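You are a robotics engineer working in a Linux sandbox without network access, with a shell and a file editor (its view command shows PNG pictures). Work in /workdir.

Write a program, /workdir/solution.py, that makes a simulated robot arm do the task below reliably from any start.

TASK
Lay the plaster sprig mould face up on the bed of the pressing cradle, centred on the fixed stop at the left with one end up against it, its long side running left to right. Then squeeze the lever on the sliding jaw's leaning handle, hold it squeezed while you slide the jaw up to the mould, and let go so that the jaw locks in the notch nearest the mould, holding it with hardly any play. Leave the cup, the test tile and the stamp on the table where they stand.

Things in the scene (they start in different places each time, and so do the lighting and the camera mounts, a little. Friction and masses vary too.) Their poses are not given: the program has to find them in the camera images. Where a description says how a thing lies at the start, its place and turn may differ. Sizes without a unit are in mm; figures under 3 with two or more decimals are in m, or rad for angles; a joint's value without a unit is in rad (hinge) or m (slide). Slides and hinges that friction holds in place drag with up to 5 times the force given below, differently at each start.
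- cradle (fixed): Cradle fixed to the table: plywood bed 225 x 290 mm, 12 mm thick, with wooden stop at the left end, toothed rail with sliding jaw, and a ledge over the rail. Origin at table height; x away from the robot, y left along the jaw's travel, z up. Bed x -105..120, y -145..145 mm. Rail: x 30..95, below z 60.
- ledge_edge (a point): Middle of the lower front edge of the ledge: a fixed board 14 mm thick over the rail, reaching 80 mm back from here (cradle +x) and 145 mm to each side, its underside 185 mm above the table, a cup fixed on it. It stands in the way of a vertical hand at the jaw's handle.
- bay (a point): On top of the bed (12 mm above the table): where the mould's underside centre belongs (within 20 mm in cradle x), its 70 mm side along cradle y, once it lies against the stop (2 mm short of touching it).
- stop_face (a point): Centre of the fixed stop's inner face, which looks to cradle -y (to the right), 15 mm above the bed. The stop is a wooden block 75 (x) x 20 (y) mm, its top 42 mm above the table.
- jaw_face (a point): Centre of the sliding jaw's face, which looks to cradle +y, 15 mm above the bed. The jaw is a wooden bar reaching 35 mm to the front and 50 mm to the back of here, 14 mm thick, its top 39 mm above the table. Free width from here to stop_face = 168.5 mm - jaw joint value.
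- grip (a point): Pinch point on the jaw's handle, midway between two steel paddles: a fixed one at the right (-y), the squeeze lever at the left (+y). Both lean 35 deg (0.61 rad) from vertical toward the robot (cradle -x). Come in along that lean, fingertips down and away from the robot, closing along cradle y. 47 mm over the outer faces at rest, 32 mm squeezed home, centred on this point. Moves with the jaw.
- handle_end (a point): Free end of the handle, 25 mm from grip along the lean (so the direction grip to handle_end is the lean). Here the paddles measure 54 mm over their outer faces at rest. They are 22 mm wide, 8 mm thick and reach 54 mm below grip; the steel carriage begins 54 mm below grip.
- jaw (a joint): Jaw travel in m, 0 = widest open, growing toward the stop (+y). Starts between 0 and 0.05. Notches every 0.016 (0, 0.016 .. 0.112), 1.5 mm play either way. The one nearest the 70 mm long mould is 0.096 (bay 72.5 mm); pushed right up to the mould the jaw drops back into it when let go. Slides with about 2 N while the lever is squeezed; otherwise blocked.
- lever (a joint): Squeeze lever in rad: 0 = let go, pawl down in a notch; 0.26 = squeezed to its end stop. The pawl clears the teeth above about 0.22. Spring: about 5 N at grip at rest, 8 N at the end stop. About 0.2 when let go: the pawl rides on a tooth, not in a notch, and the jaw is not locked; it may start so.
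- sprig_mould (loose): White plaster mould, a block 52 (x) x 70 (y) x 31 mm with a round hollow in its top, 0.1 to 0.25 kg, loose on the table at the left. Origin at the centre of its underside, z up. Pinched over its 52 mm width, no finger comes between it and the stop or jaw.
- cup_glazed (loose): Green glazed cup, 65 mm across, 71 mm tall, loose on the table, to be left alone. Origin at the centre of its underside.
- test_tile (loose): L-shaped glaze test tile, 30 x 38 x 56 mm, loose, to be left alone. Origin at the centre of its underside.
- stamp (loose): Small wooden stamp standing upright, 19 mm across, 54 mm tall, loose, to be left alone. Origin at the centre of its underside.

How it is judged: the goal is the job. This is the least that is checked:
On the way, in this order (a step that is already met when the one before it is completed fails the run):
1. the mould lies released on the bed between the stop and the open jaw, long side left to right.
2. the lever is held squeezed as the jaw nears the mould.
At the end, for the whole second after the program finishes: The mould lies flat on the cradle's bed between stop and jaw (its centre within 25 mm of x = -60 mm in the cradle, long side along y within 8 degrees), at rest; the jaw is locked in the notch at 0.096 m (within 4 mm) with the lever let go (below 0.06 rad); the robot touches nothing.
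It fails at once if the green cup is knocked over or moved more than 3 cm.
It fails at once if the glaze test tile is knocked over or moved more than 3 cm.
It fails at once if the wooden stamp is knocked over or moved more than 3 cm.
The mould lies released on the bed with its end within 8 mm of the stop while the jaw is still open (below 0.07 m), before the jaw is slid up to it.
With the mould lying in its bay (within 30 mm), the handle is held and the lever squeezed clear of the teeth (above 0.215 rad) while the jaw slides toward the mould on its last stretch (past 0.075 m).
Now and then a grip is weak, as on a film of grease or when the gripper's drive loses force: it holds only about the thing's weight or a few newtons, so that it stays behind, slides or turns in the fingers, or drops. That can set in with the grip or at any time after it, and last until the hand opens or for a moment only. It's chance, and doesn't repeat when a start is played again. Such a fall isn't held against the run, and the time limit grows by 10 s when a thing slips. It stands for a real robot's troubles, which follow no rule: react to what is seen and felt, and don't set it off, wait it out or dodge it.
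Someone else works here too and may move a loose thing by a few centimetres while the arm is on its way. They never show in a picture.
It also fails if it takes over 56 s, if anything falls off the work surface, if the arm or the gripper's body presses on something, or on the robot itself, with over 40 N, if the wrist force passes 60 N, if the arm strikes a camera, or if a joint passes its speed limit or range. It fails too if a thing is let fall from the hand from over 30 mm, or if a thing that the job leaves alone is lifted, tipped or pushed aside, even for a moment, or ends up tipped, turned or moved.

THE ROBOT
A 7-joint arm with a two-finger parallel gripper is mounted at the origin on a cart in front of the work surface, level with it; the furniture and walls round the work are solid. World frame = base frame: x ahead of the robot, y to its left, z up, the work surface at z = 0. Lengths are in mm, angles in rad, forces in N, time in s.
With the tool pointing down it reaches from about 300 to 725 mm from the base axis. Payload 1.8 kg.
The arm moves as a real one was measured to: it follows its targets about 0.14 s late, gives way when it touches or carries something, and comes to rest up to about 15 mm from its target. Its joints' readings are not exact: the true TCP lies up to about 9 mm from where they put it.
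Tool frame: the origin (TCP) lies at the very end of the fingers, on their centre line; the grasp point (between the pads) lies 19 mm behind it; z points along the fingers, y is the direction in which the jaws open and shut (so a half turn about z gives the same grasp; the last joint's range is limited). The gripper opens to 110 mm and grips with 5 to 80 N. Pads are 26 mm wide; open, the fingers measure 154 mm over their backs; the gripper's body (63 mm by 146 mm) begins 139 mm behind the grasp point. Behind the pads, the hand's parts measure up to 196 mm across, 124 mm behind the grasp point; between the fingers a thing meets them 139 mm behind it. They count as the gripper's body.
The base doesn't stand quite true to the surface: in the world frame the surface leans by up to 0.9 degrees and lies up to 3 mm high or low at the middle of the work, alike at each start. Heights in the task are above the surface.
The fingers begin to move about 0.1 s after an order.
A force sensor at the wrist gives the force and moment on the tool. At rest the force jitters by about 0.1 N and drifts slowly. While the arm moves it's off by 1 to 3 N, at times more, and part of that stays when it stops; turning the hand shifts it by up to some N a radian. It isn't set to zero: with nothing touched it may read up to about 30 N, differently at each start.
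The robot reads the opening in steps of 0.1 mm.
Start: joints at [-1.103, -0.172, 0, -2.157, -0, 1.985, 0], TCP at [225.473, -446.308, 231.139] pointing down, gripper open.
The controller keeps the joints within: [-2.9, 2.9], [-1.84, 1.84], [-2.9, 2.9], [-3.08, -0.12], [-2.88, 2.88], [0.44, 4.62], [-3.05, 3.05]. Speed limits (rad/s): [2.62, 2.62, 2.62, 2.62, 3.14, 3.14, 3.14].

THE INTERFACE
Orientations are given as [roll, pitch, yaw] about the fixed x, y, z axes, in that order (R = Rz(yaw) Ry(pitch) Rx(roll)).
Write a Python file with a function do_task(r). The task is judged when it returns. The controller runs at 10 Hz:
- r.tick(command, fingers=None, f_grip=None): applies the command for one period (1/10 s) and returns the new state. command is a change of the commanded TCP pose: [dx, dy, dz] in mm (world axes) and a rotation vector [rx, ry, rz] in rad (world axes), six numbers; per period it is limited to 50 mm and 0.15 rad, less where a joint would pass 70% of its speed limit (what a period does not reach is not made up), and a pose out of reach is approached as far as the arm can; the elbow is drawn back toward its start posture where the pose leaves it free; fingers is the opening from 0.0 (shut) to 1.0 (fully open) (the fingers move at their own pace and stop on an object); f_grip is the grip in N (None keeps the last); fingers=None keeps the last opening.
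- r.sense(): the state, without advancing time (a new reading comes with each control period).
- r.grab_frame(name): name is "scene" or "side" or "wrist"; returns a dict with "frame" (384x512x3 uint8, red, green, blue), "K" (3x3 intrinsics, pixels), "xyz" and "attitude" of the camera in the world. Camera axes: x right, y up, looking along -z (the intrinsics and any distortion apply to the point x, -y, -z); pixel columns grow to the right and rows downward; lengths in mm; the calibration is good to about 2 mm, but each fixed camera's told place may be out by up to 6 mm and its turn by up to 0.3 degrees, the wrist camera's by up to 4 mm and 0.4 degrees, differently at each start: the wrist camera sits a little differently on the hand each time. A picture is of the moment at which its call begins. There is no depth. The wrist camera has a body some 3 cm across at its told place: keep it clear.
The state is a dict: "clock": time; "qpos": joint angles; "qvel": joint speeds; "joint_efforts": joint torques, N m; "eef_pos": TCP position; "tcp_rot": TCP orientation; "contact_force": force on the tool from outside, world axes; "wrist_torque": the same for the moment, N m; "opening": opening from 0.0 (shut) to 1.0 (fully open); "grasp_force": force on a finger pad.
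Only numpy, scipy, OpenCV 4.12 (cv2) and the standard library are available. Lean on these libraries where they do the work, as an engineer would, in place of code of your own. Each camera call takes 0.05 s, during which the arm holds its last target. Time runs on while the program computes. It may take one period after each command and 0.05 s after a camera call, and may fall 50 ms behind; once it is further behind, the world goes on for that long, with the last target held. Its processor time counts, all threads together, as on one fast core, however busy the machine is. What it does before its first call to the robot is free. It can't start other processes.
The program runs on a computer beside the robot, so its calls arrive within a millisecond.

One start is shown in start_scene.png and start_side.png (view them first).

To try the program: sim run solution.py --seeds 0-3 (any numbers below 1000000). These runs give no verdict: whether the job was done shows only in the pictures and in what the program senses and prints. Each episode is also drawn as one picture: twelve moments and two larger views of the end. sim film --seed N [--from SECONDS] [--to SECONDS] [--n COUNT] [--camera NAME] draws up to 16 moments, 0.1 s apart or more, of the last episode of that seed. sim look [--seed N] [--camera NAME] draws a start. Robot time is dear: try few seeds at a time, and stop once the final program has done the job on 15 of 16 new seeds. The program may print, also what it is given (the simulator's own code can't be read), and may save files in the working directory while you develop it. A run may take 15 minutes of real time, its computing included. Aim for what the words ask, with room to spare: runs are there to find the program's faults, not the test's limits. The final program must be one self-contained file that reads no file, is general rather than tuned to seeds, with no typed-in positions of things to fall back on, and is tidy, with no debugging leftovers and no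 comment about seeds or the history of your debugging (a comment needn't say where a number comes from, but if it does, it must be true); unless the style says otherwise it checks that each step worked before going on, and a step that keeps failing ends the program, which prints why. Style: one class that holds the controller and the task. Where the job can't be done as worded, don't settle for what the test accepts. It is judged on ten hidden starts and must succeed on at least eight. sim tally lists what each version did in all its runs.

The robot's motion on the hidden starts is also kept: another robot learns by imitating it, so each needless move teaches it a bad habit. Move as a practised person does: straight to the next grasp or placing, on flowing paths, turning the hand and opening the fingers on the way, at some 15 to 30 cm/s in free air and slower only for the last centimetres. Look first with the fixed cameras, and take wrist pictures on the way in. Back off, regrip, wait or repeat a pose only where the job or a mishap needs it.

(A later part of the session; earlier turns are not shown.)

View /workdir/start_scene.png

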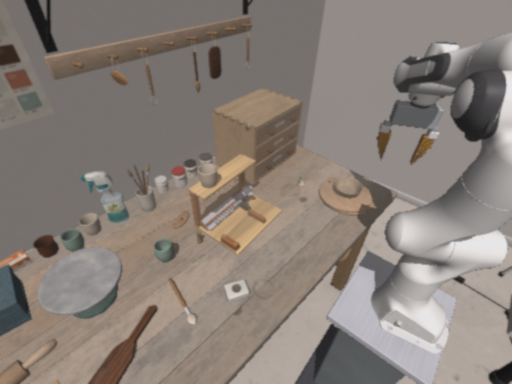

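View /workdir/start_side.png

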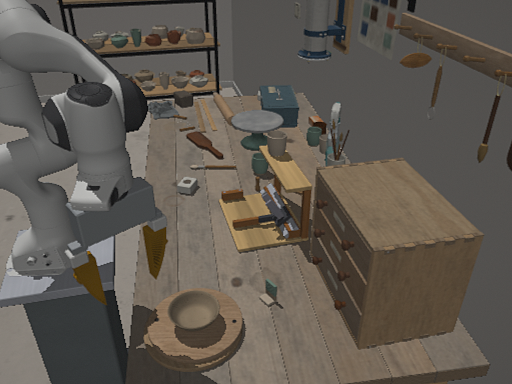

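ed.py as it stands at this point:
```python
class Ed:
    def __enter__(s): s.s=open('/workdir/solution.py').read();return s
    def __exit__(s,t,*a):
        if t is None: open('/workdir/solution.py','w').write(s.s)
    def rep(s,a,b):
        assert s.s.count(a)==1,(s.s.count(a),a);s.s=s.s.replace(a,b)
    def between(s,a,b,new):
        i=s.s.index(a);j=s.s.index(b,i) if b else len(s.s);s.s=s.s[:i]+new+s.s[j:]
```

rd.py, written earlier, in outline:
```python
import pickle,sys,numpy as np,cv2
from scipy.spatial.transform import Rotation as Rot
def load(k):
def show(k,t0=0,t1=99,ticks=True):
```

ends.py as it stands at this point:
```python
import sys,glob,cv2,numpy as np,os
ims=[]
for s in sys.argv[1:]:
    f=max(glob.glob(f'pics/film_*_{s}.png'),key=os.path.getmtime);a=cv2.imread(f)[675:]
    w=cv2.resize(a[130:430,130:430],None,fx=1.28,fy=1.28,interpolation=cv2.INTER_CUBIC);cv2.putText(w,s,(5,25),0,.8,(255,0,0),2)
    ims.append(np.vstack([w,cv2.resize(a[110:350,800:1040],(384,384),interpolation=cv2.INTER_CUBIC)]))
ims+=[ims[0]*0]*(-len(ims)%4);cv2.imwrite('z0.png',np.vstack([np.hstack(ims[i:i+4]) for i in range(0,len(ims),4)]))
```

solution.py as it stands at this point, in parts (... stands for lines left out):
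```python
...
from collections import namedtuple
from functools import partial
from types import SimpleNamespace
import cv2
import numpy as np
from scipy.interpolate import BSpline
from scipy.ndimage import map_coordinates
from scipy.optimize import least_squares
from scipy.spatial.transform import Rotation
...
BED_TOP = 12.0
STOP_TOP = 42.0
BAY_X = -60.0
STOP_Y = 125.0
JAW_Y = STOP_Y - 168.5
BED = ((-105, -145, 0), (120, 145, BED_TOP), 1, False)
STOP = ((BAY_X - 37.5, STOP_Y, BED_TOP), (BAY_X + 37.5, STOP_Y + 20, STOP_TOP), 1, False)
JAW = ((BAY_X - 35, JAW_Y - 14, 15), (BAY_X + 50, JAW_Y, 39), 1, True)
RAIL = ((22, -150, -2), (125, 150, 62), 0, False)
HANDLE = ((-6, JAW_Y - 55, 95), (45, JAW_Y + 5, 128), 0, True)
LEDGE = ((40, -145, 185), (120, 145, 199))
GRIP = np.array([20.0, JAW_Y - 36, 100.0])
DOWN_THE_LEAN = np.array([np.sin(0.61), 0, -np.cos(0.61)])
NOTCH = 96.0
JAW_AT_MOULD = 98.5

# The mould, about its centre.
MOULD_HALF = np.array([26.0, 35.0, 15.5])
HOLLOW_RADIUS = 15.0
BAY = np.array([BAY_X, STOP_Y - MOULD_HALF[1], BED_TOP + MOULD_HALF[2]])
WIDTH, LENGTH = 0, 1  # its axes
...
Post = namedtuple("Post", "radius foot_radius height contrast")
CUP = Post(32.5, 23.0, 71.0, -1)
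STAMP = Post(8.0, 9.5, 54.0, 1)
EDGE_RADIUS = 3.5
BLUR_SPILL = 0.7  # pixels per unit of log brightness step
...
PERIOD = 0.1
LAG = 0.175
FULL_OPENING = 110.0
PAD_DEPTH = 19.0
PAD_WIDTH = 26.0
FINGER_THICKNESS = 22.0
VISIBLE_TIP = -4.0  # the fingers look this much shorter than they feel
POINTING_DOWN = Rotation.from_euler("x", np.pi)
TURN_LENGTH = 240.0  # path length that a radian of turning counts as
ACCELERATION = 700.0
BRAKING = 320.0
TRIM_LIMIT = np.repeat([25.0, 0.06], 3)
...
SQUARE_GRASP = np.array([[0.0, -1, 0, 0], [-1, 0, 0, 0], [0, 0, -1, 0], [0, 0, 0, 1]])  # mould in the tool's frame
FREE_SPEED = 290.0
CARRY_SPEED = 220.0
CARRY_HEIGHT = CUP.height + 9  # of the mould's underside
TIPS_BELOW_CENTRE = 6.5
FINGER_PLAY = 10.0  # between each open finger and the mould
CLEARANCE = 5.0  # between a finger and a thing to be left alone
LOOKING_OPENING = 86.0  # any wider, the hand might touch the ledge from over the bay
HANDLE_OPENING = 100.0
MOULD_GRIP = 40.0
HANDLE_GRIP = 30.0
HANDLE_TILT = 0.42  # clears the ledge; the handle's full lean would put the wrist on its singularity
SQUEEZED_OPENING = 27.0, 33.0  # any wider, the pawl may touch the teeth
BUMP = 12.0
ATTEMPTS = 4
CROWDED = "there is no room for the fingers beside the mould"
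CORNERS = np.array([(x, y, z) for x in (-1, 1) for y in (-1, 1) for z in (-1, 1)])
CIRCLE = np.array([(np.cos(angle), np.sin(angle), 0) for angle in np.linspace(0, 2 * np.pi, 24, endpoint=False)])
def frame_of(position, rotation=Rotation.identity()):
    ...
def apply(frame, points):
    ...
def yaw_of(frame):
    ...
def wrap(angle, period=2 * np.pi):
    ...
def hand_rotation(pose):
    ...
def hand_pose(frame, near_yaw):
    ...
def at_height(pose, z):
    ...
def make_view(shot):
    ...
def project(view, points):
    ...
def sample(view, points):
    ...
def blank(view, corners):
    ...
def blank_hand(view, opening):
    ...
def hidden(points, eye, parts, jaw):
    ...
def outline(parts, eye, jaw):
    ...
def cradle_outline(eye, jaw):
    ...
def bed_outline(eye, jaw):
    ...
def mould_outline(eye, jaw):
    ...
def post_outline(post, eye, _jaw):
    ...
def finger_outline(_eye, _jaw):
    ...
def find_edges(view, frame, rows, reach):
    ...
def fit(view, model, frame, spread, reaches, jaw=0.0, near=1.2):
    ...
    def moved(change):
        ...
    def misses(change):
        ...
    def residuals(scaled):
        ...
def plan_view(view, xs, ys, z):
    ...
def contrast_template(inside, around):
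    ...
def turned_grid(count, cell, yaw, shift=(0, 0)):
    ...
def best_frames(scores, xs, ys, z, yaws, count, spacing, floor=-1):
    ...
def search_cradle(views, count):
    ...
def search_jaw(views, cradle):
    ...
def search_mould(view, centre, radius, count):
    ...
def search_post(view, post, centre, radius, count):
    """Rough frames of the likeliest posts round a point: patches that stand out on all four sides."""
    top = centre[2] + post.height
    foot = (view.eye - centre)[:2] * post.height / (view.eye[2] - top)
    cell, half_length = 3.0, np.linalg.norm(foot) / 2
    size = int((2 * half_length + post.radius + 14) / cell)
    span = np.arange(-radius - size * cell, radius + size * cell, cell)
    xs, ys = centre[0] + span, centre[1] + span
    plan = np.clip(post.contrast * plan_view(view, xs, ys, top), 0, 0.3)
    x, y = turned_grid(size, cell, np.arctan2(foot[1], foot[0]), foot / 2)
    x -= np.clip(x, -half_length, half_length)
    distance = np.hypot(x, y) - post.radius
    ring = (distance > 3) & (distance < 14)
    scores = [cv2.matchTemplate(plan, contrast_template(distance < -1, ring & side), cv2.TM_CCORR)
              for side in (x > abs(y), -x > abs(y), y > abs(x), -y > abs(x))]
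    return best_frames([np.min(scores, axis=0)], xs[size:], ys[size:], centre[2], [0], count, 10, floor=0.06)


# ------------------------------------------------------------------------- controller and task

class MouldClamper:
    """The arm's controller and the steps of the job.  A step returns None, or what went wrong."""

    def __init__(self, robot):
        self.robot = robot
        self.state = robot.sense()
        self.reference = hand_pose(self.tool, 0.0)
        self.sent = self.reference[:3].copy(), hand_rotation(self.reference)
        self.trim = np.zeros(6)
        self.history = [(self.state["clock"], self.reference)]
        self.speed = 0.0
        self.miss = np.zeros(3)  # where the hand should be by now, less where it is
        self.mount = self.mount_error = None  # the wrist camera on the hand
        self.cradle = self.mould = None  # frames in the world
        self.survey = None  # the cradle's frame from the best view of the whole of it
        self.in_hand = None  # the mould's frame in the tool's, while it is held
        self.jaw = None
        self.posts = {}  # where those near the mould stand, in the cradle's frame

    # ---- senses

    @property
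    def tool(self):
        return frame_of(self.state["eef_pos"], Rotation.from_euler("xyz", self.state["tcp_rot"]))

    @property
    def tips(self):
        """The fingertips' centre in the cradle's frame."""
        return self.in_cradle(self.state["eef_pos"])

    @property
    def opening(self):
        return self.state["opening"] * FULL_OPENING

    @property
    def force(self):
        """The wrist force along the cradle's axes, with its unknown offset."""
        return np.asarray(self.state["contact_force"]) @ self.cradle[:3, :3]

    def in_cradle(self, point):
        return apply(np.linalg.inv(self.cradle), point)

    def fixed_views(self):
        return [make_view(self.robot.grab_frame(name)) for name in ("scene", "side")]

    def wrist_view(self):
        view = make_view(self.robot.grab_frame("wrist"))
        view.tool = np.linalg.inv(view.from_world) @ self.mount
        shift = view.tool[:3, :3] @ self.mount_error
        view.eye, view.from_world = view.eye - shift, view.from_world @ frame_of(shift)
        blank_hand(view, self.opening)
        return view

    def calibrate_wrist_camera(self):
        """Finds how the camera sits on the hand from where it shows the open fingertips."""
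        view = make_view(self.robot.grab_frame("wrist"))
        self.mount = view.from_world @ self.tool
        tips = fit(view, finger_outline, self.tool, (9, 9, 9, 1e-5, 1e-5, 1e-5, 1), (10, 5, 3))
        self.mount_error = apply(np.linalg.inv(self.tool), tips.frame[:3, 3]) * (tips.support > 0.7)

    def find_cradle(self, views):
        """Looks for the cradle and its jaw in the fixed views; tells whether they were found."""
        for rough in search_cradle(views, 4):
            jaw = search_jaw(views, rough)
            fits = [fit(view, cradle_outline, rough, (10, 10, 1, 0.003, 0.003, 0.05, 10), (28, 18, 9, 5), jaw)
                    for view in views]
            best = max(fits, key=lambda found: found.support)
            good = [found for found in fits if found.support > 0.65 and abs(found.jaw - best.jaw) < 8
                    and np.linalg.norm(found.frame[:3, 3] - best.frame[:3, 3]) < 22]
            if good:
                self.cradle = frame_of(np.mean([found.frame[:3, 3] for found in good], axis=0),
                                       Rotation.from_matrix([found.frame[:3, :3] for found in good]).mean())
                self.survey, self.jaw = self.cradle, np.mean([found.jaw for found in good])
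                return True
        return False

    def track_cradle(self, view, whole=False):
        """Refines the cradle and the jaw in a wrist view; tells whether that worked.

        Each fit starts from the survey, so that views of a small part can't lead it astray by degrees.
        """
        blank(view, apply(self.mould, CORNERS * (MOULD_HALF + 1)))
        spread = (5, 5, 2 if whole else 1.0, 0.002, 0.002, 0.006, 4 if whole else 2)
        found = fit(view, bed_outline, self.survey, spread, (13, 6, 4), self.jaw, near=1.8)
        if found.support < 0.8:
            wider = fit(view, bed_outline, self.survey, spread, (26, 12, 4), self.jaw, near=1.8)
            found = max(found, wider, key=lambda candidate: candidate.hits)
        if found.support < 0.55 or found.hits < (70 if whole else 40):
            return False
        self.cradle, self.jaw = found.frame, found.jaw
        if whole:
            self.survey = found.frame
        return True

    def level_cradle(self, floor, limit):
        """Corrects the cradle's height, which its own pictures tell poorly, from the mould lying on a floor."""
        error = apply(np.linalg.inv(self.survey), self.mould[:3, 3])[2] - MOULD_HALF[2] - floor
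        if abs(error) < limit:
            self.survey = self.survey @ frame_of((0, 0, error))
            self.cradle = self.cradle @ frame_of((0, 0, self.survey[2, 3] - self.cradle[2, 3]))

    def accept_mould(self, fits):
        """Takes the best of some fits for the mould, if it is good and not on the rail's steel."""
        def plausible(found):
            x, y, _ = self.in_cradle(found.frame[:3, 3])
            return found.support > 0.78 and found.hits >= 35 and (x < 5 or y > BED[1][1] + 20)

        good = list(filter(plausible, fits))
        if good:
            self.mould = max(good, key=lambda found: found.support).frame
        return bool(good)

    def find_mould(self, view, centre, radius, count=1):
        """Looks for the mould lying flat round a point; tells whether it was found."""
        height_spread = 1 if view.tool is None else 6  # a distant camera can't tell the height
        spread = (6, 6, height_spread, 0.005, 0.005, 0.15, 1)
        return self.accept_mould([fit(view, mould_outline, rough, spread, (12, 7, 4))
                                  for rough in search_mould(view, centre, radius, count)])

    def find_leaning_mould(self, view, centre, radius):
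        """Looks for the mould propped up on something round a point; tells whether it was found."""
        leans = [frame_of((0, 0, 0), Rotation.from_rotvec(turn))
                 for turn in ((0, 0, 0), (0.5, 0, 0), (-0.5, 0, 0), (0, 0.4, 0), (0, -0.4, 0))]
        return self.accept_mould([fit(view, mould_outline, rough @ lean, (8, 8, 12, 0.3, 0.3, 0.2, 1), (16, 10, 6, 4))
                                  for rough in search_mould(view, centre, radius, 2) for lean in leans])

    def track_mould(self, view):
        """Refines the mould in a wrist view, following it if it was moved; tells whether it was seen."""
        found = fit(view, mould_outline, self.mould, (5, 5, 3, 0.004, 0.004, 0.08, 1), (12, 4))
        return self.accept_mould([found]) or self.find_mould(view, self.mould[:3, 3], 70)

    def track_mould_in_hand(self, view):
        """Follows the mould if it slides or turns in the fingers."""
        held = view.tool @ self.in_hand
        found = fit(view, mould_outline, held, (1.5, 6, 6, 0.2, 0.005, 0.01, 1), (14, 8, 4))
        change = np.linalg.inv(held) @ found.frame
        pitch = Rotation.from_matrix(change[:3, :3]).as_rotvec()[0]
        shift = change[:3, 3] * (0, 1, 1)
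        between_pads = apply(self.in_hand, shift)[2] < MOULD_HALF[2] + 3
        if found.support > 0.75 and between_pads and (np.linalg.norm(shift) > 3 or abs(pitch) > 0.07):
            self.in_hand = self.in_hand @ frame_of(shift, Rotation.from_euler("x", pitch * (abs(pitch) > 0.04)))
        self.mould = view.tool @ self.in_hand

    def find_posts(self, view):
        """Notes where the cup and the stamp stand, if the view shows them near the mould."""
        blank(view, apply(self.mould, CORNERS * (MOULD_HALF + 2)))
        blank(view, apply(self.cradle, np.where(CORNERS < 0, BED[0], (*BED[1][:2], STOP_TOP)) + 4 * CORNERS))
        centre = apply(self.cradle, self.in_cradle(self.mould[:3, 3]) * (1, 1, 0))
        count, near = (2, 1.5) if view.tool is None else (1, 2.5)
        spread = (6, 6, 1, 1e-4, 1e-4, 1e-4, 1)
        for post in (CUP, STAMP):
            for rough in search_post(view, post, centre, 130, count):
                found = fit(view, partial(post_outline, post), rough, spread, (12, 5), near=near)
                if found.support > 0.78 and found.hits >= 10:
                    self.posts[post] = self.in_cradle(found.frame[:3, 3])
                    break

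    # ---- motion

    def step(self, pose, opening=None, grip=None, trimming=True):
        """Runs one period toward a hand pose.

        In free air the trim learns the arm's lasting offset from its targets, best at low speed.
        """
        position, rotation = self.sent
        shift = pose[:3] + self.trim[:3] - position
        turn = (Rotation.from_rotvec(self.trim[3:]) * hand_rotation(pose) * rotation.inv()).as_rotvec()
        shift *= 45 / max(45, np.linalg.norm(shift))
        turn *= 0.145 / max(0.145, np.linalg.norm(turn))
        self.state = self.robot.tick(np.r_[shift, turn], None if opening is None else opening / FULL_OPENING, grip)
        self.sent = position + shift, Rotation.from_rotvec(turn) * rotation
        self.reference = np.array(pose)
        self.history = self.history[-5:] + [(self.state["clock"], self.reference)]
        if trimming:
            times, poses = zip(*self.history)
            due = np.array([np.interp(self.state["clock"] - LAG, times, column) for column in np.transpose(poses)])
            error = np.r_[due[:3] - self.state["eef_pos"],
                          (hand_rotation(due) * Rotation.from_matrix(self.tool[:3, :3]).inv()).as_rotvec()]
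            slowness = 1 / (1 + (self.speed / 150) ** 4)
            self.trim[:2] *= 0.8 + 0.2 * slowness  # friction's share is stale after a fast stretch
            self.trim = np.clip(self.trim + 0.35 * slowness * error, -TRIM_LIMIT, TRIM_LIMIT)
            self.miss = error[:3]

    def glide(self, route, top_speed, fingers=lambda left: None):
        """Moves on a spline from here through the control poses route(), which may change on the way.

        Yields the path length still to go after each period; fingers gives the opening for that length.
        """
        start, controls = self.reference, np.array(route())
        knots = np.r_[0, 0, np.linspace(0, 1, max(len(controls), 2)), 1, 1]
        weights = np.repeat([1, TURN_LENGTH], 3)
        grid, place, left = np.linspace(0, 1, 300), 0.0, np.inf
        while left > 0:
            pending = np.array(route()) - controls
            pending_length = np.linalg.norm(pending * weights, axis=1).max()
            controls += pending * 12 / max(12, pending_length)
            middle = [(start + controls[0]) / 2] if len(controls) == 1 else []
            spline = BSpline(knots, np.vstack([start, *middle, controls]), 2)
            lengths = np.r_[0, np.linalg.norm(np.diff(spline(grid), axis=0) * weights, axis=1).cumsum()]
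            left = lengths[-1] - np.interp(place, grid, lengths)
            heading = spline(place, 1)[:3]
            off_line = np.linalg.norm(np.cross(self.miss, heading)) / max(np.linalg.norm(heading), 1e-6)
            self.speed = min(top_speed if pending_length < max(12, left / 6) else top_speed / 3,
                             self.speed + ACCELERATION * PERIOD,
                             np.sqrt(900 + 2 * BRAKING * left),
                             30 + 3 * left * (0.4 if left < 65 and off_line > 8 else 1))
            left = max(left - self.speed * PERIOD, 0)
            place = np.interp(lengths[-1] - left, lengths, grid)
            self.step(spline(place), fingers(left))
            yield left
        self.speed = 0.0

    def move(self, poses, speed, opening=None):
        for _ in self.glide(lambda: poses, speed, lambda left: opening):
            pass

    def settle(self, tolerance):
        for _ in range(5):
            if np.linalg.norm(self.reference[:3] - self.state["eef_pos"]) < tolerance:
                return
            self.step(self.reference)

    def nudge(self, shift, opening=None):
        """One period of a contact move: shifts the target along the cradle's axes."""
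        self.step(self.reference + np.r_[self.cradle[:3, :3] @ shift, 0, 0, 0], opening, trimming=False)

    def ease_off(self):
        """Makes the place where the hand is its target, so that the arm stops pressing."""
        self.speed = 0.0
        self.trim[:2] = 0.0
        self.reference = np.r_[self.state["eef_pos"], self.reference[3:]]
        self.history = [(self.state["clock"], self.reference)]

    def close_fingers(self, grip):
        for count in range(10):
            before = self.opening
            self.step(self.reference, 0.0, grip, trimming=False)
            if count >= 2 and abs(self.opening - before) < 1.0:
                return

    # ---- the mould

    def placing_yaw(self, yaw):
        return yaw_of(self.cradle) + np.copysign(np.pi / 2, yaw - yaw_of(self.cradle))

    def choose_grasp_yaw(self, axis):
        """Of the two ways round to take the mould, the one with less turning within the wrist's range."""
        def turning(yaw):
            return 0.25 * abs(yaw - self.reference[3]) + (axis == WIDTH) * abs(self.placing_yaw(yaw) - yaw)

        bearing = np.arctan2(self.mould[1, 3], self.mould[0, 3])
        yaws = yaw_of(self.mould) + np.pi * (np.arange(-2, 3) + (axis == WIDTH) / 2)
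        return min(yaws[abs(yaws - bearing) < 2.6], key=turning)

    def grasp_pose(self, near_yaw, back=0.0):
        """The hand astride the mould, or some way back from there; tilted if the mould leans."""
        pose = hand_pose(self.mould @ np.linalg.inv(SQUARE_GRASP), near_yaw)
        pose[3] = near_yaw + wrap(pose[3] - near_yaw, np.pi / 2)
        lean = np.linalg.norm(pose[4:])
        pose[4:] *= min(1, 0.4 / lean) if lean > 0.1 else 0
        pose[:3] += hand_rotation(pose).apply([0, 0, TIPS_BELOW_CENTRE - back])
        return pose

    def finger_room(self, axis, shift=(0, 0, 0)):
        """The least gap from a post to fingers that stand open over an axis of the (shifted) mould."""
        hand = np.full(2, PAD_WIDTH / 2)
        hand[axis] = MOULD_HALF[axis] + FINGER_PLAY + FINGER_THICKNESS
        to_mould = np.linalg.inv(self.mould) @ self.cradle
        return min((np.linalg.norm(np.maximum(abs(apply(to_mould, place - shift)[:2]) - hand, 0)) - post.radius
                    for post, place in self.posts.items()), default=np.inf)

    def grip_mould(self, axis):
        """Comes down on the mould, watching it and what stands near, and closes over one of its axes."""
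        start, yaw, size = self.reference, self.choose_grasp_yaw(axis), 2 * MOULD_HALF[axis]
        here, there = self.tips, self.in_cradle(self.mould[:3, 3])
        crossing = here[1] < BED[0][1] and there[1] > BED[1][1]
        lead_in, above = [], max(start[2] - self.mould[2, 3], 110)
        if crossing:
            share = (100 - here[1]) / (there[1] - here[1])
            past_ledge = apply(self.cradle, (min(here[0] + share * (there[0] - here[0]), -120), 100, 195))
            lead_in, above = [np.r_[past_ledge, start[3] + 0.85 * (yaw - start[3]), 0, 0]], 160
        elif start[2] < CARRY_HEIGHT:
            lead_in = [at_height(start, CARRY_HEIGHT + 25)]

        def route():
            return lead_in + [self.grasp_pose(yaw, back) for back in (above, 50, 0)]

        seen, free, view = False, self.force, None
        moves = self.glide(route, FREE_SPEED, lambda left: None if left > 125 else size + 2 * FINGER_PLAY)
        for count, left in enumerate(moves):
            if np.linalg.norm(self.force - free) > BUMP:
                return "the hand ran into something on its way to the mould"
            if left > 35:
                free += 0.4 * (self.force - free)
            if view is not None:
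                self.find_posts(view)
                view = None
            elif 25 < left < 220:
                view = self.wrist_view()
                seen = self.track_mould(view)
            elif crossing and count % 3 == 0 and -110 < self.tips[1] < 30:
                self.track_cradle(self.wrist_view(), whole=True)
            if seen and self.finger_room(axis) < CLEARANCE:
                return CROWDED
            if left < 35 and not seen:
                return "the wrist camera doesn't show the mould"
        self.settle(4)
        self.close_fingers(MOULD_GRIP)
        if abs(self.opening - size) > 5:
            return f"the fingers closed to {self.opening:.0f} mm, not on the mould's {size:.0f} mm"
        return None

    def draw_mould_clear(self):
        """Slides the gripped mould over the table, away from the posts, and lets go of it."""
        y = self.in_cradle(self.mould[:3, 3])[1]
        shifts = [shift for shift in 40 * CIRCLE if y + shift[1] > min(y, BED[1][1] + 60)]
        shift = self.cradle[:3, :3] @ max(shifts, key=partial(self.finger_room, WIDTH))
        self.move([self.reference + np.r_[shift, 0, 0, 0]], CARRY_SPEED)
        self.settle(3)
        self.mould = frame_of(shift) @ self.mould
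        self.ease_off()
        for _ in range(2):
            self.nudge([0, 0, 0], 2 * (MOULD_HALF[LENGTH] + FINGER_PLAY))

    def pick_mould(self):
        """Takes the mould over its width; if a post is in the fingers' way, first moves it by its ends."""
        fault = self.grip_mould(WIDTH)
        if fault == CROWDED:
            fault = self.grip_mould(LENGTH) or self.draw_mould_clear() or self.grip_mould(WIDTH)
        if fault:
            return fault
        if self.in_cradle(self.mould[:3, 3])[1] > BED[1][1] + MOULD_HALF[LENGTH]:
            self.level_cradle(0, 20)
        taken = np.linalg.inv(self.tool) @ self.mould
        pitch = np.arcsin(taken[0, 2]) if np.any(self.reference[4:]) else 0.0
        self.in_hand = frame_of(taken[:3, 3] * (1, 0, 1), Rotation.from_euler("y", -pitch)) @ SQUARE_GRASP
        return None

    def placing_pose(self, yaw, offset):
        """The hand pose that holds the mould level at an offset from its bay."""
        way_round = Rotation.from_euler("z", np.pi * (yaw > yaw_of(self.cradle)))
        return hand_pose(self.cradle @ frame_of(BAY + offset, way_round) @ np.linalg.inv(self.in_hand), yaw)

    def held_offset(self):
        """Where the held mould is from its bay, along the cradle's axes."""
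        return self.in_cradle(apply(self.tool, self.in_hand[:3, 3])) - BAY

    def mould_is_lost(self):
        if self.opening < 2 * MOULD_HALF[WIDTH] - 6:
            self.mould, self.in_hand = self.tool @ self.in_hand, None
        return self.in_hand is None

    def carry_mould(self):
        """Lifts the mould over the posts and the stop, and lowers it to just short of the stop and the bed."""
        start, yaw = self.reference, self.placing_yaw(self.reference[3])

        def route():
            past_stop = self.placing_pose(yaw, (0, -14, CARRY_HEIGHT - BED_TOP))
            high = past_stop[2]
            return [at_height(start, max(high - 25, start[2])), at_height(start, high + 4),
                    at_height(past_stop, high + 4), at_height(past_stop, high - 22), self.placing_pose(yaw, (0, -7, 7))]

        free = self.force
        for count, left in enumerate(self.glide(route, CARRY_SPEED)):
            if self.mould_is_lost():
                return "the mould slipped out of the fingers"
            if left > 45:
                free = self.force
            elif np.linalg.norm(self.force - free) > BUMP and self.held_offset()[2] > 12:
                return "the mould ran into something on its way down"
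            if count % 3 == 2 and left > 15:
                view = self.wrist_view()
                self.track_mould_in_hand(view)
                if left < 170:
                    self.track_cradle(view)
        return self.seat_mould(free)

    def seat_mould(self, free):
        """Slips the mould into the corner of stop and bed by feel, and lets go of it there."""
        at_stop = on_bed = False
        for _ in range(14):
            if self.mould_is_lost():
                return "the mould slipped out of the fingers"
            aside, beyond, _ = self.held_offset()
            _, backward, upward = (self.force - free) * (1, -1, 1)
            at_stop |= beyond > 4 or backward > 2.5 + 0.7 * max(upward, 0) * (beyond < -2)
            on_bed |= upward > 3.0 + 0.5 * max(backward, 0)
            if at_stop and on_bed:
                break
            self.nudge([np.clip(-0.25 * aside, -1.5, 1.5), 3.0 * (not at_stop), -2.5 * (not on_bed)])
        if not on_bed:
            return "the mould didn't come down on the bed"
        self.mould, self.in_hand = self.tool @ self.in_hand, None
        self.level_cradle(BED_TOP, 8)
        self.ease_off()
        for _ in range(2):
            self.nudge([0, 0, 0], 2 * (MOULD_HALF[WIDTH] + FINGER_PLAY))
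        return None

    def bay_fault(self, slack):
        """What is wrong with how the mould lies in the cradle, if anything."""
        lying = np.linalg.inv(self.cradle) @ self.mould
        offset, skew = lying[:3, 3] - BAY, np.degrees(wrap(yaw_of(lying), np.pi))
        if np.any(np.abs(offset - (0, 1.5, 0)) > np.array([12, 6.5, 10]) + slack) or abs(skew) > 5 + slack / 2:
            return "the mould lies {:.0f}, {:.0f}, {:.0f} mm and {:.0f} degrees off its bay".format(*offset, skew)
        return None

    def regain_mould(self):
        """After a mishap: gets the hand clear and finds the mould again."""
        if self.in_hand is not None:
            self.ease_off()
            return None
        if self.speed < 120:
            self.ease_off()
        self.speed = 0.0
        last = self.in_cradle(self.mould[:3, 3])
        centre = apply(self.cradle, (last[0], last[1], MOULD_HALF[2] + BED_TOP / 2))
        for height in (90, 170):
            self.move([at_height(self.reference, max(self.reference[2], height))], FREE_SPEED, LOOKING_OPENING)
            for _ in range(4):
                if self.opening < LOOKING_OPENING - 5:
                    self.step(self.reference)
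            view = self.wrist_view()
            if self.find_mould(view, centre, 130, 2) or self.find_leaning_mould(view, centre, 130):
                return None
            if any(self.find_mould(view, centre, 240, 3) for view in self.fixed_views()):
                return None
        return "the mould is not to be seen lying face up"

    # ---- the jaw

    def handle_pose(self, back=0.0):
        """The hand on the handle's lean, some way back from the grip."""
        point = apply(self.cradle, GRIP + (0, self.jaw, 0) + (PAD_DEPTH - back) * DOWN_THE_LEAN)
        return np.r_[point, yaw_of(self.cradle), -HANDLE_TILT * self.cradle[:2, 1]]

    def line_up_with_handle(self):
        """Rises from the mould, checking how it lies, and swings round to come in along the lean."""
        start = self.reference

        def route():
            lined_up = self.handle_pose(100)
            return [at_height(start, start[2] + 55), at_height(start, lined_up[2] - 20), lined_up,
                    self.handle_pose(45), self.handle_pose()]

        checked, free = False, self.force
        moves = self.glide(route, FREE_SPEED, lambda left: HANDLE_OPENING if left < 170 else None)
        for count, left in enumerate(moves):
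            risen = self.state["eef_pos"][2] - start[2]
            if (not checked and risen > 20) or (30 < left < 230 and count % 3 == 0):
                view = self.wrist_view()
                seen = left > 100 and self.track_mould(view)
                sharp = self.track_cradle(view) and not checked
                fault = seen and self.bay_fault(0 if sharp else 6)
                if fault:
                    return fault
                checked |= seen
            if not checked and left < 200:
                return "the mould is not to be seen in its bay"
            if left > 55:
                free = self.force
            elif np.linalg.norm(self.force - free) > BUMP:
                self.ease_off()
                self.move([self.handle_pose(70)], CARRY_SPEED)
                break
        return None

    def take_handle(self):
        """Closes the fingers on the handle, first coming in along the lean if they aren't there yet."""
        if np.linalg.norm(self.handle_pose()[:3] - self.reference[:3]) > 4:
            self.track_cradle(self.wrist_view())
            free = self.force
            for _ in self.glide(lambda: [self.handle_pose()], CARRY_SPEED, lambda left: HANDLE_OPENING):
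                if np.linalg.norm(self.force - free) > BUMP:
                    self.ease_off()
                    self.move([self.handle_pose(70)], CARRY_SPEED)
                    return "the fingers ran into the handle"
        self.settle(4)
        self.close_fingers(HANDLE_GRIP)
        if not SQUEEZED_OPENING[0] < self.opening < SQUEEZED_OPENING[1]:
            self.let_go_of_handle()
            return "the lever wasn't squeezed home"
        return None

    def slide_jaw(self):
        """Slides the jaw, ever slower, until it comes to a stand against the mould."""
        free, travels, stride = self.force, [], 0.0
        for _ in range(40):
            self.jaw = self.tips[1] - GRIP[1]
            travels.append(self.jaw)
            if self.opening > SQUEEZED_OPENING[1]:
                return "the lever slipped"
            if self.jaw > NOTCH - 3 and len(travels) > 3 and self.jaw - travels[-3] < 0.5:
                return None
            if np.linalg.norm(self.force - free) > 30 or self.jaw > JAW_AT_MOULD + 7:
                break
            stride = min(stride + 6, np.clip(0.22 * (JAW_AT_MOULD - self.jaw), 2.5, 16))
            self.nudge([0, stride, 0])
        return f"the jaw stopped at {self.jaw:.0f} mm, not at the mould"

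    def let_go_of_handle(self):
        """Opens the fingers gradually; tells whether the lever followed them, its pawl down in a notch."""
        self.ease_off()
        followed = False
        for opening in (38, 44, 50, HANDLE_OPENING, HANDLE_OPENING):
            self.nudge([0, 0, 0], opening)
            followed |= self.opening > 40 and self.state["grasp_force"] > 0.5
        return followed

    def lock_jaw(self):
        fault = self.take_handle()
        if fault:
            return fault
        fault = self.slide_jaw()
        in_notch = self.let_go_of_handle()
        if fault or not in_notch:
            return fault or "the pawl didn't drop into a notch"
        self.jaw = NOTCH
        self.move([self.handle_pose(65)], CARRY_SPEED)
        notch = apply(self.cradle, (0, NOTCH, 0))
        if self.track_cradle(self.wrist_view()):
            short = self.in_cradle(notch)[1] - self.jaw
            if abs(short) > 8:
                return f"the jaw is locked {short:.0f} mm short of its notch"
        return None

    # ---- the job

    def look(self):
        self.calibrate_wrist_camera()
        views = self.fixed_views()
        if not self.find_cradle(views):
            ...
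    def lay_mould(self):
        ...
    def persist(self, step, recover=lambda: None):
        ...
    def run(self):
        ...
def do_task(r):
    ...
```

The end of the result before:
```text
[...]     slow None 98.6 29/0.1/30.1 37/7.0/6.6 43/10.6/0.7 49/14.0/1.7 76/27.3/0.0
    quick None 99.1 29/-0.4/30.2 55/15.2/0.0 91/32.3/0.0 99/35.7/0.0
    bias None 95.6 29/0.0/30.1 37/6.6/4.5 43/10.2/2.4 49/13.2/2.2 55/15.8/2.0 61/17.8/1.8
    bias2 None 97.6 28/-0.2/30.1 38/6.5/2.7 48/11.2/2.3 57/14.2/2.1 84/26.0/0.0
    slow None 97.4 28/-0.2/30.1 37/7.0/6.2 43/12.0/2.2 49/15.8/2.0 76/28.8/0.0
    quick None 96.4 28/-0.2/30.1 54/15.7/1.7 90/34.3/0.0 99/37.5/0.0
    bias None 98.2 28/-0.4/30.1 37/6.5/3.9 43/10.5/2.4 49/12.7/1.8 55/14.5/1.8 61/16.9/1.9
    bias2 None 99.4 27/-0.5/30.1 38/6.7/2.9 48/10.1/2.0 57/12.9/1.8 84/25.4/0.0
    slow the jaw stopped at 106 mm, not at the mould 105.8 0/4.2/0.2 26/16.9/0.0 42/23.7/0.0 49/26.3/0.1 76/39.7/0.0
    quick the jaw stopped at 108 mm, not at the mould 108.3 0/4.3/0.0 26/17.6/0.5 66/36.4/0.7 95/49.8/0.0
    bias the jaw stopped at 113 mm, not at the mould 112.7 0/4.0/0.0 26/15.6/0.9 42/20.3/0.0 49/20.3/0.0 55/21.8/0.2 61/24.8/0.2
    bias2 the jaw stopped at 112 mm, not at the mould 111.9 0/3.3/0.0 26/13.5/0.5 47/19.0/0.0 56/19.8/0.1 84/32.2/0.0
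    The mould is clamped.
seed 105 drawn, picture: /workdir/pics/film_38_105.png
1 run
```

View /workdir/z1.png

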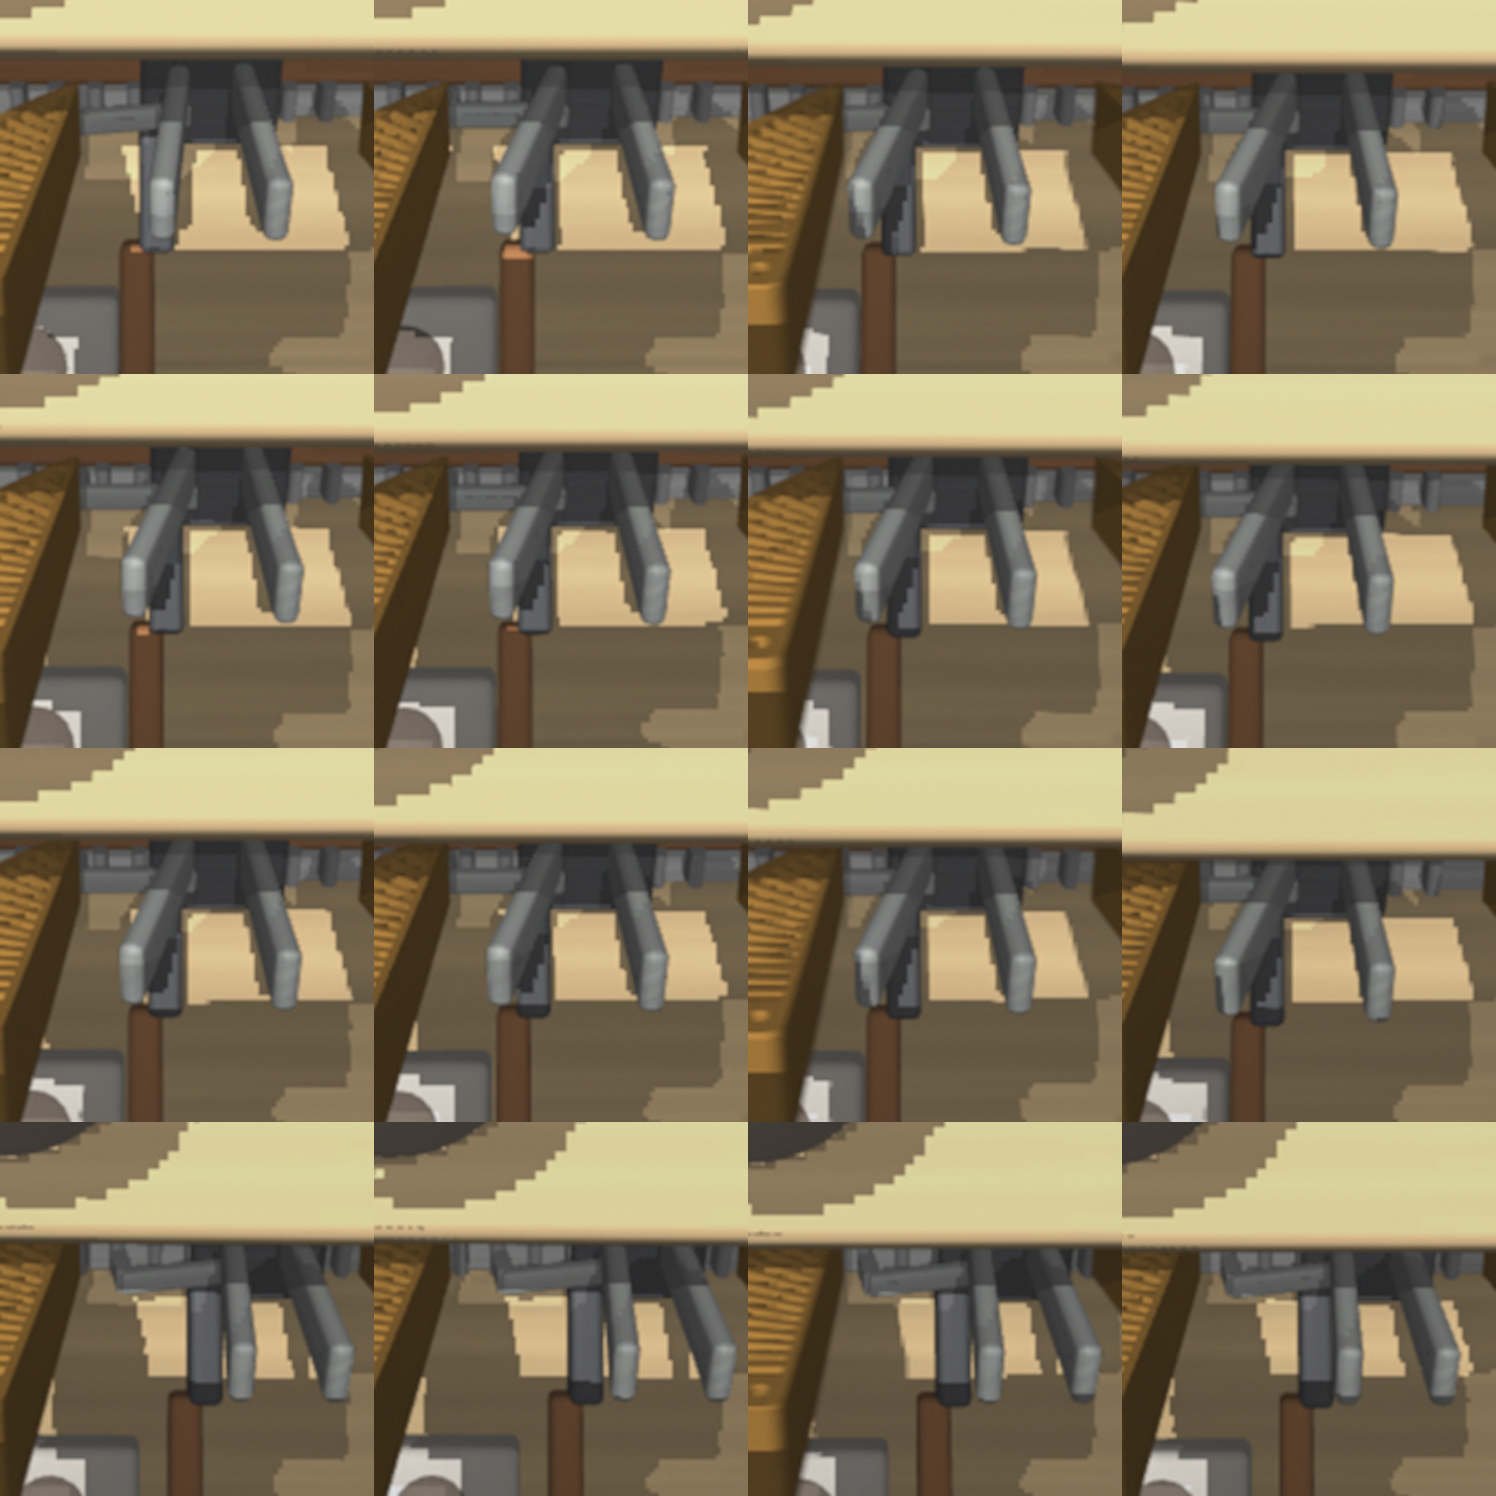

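```bash
cd /workdir && cat > e7.py <<'E'
from ed import Ed
with Ed() as e:
    e.rep('NOTCH = 96.0\n','HANDLE_END = GRIP - 25 * DOWN_THE_LEAN\nHANDLE_AT_REST = 54.0\nNOTCH = 96.0\n')
    e.rep('''# ------------------------------------------------------------------------- controller and task
''','''def handle_width(view, cradle, jaw):
    """How wide the cold steel at the handle's free end looks against the warm bed."""
    ys = np.arange(-28, 50, 0.25)
    edgeways = np.cross(DOWN_THE_LEAN, (0, 1, 0)) * np.linspace(-6, 0, 4)[:, None, None]
    warmth = sample(view, apply(cradle, HANDLE_END + edgeways + np.outer(jaw + ys, (0, 1, 0)))).mean(0)
    steel = ys[warmth < np.nanpercentile(warmth, (10, 80)).mean()]
    return np.ptp(steel) if len(steel) else 0.0


# ------------------------------------------------------------------------- controller and task
''')
    e.between('    def let_go_of_handle','    # ---- the job','''    def let_go_of_handle(self):
        """Opens the fingers briskly: let down gently, the pawl may hang on the side of a tooth."""
        self.ease_off()
        for _ in range(3):
            self.nudge([0, 0, 0], HANDLE_OPENING)

    def lock_jaw(self):
        fault = self.take_handle()
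        if fault:
            return fault
        fault = self.slide_jaw()
        self.let_go_of_handle()
        if fault:
            return fault
        self.jaw = NOTCH
        self.move([self.handle_pose(65)], CARRY_SPEED)
        notch, view = apply(self.cradle, (0, NOTCH, 0)), self.wrist_view()
        self.track_cradle(view)
        short = self.in_cradle(notch)[1] - self.jaw
        if abs(short) > 8:
            return f"the jaw stands {short:.0f} mm short of its notch"
        if handle_width(view, self.cradle, self.jaw) < HANDLE_AT_REST - 4:
            return "the pawl didn't drop into the notch"
        return None

''')
E
python3 e7.py; cat > hw.py <<'E'
import rd,numpy as np,solution as S,cv2
from types import SimpleNamespace as NS
ims=[]
for k in (1,2,3,5,6,8,9,10,12):
    L=rd.load(k);T=L['ticks'];i0=[i for i,t in enumerate(T) if 'slide' in t['who']][0]
    for f in ([L['frames'][-1]] if k<12 else [f for f in L['frames'] if f['tick']>i0][:6]):
        t=T[f['tick']-1];m=S.MouldClamper.__new__(S.MouldClamper);m.mount,m.mount_error,m.state=t['mount'],t['mount_error'],t
        m.robot=NS(grab_frame=lambda n:f);m.cradle=m.survey=t['cradle'];m.mould=t['mould'];m.jaw=96.
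        v=m.wrist_view();ok=m.track_cradle(v)
        print(k,ok,'%.1f'%m.jaw,[S.handle_width(v,m.cradle@S.frame_of(d),m.jaw) for d in ((0,0,0),(4,0,0),(-4,0,0),(0,0,5),(0,0,-5),(0,5,0),(0,-5,0))])
        a=cv2.resize(f['frame'][150:320,190:360,::-1],None,fx=2.2,fy=2.2,interpolation=cv2.INTER_CUBIC)
        for y in (-28,50):
          for s in (-6,0):
            p=S.project(v,S.apply(m.cradle,S.HANDLE_END+np.cross(S.DOWN_THE_LEAN,(0,1,0))*s+(0,m.jaw+y,0)));cv2.circle(a,tuple(((p-(190,150)+.5)*2.2).astype(int)),2,(0,0,255),-1)
        ims.append(a)
ims+=[ims[0]*0]*(-len(ims)%4);cv2.imwrite('z1.png',np.vstack([np.hstack(ims[i:i+4]) for i in range(0,len(ims),4)]))
E
python3 hw.py | sed 's/np.float64//g'
```

View /workdir/z1.png

```text
1 True 95.1 [(51.0), (51.5), (40.5), (50.0), (51.75), (51.0), (51.0)]
2 True 96.1 [(51.25), (52.0), (41.0), (50.5), (52.25), (51.25), (51.25)]
3 True 95.8 [(51.5), (51.75), (39.5), (50.5), (52.5), (51.5), (51.5)]
5 True 96.1 [(51.25), (52.0), (48.5), (50.5), (52.5), (51.25), (51.75)]
6 True 96.6 [(51.25), (52.25), (39.75), (50.5), (52.25), (51.25), (51.25)]
8 True 97.4 [(51.75), (52.5), (49.75), (51.0), (53.0), (51.75), (51.75)]
9 True 94.9 [(51.75), (52.25), (50.0), (50.75), (52.75), (51.75), (51.75)]
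10 True 97.3 [(52.0), (52.5), (50.25), (51.0), (52.75), (52.0), (52.0)]
12 False 96.0 [(43.25), (43.5), (42.25), (42.0), (44.25), (43.25), (43.25)]
12 False 96.0 [(52.0), (52.5), (50.0), (50.5), (53.0), (51.75), (52.0)]
12 False 96.0 [(51.5), (52.25), (49.5), (50.25), (52.75), (51.5), (51.5)]
12 False 96.0 [(51.5), (52.5), (49.5), (50.25), (52.75), (51.25), (51.75)]
12 False 96.0 [(52.0), (52.5), (50.0), (50.5), (53.25), (52.0), (52.0)]
12 False 96.0 [(51.75), (52.5), (50.25), (50.5), (53.0), (51.75), (51.75)]
```

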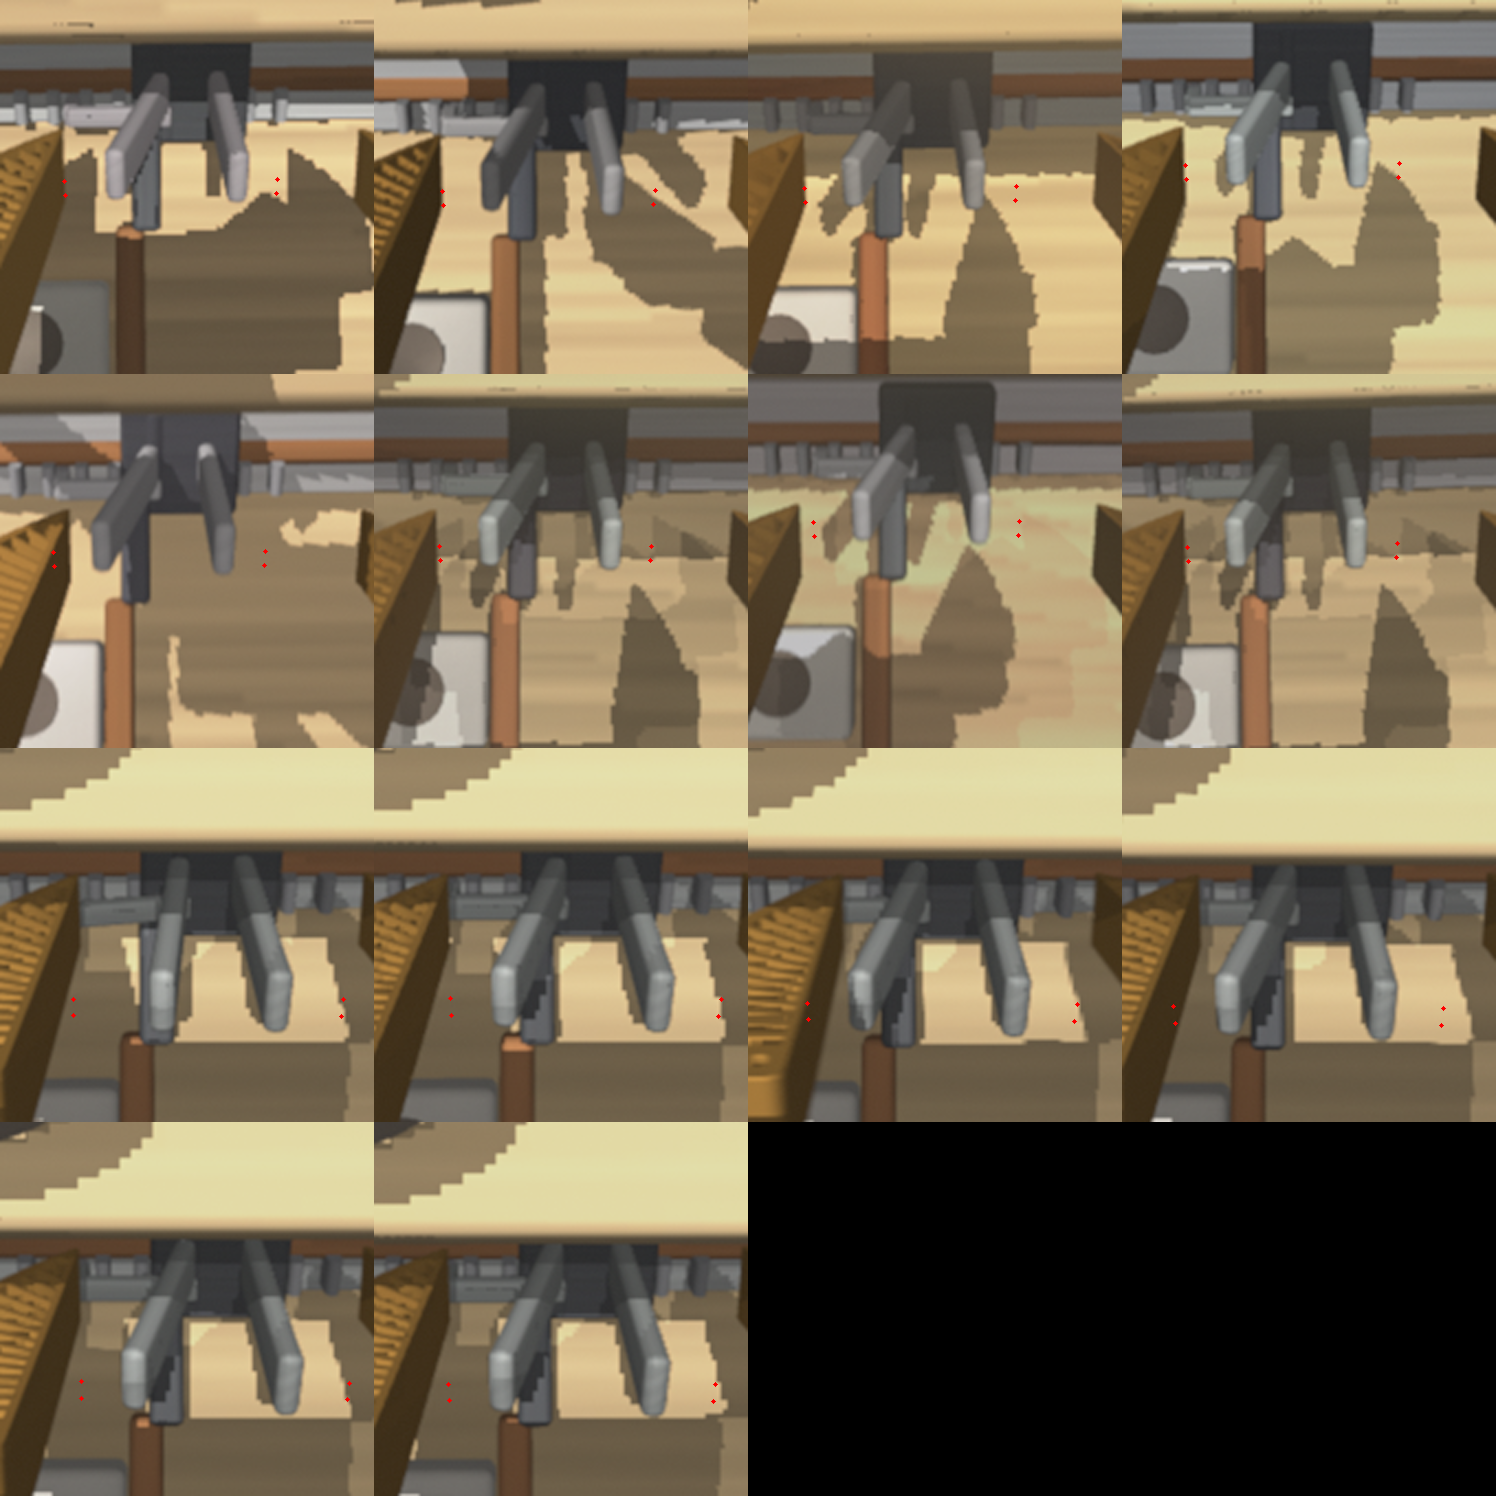

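```bash
cd /workdir && sed -i 's/np.linspace(-6, 0, 4)/np.linspace(-2, 4, 4)/; s/HANDLE_AT_REST - 4:/HANDLE_AT_REST - 5:/' solution.py && python3 hw.py | sed 's/np.float64//g' | head -10; awk 'length>120' solution.py; sim run solution.py --seeds 200-203 | grep -v drawn; python3 ends.py 200 201 202 203
```

View /workdir/z0.png

```text
1 True 95.1 [(51.25), (51.75), (50.25), (50.0), (52.25), (51.0), (51.25)]
2 True 96.1 [(51.5), (52.0), (50.75), (50.5), (52.5), (51.5), (51.5)]
3 True 95.8 [(51.25), (52.0), (51.0), (50.25), (52.25), (51.25), (51.25)]
5 True 96.1 [(51.5), (52.0), (51.0), (50.5), (52.5), (51.5), (51.75)]
6 True 96.6 [(51.5), (52.25), (50.75), (50.75), (52.5), (51.5), (51.75)]
8 True 97.4 [(52.25), (52.75), (51.25), (51.0), (53.0), (52.25), (52.25)]
9 True 94.9 [(51.75), (52.25), (51.25), (50.75), (52.75), (51.75), (51.75)]
10 True 97.3 [(52.0), (52.5), (51.25), (50.75), (53.0), (52.0), (52.0)]
12 False 96.0 [(43.0), (43.5), (42.5), (41.75), (44.0), (43.0), (43.0)]
12 False 96.0 [(52.0), (52.5), (51.0), (50.5), (53.25), (52.0), (52.0)]
seed 200: ran (15.31 s, 0.06 s of it while the program computed)
  peaks (forces smoothed over 0.04 s; joint_speed as a share of its limit): {'wrist_N': 8.42, 'joint_speed': 0.37}
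  printed:
    The mould is clamped.
seed 201: ran (15.55 s)
  peaks (forces smoothed over 0.04 s; joint_speed as a share of its limit): {'wrist_N': 16.62, 'joint_speed': 0.38}
  printed:
    The mould is clamped.
seed 202: ran (15.08 s, 0.13 s of it while the program computed)
  peaks (forces smoothed over 0.04 s; joint_speed as a share of its limit): {'wrist_N': 12.42, 'joint_speed': 0.47}
  printed:
    The mould is clamped.
seed 203: ran (15.55 s)
  peaks (forces smoothed over 0.04 s; joint_speed as a share of its limit): {'wrist_N': 11.46, 'joint_speed': 0.4}; upsets: ['sprig_mould was moved 23 mm at 3.0 s']
  printed:
    The mould is clamped.
4 run
```

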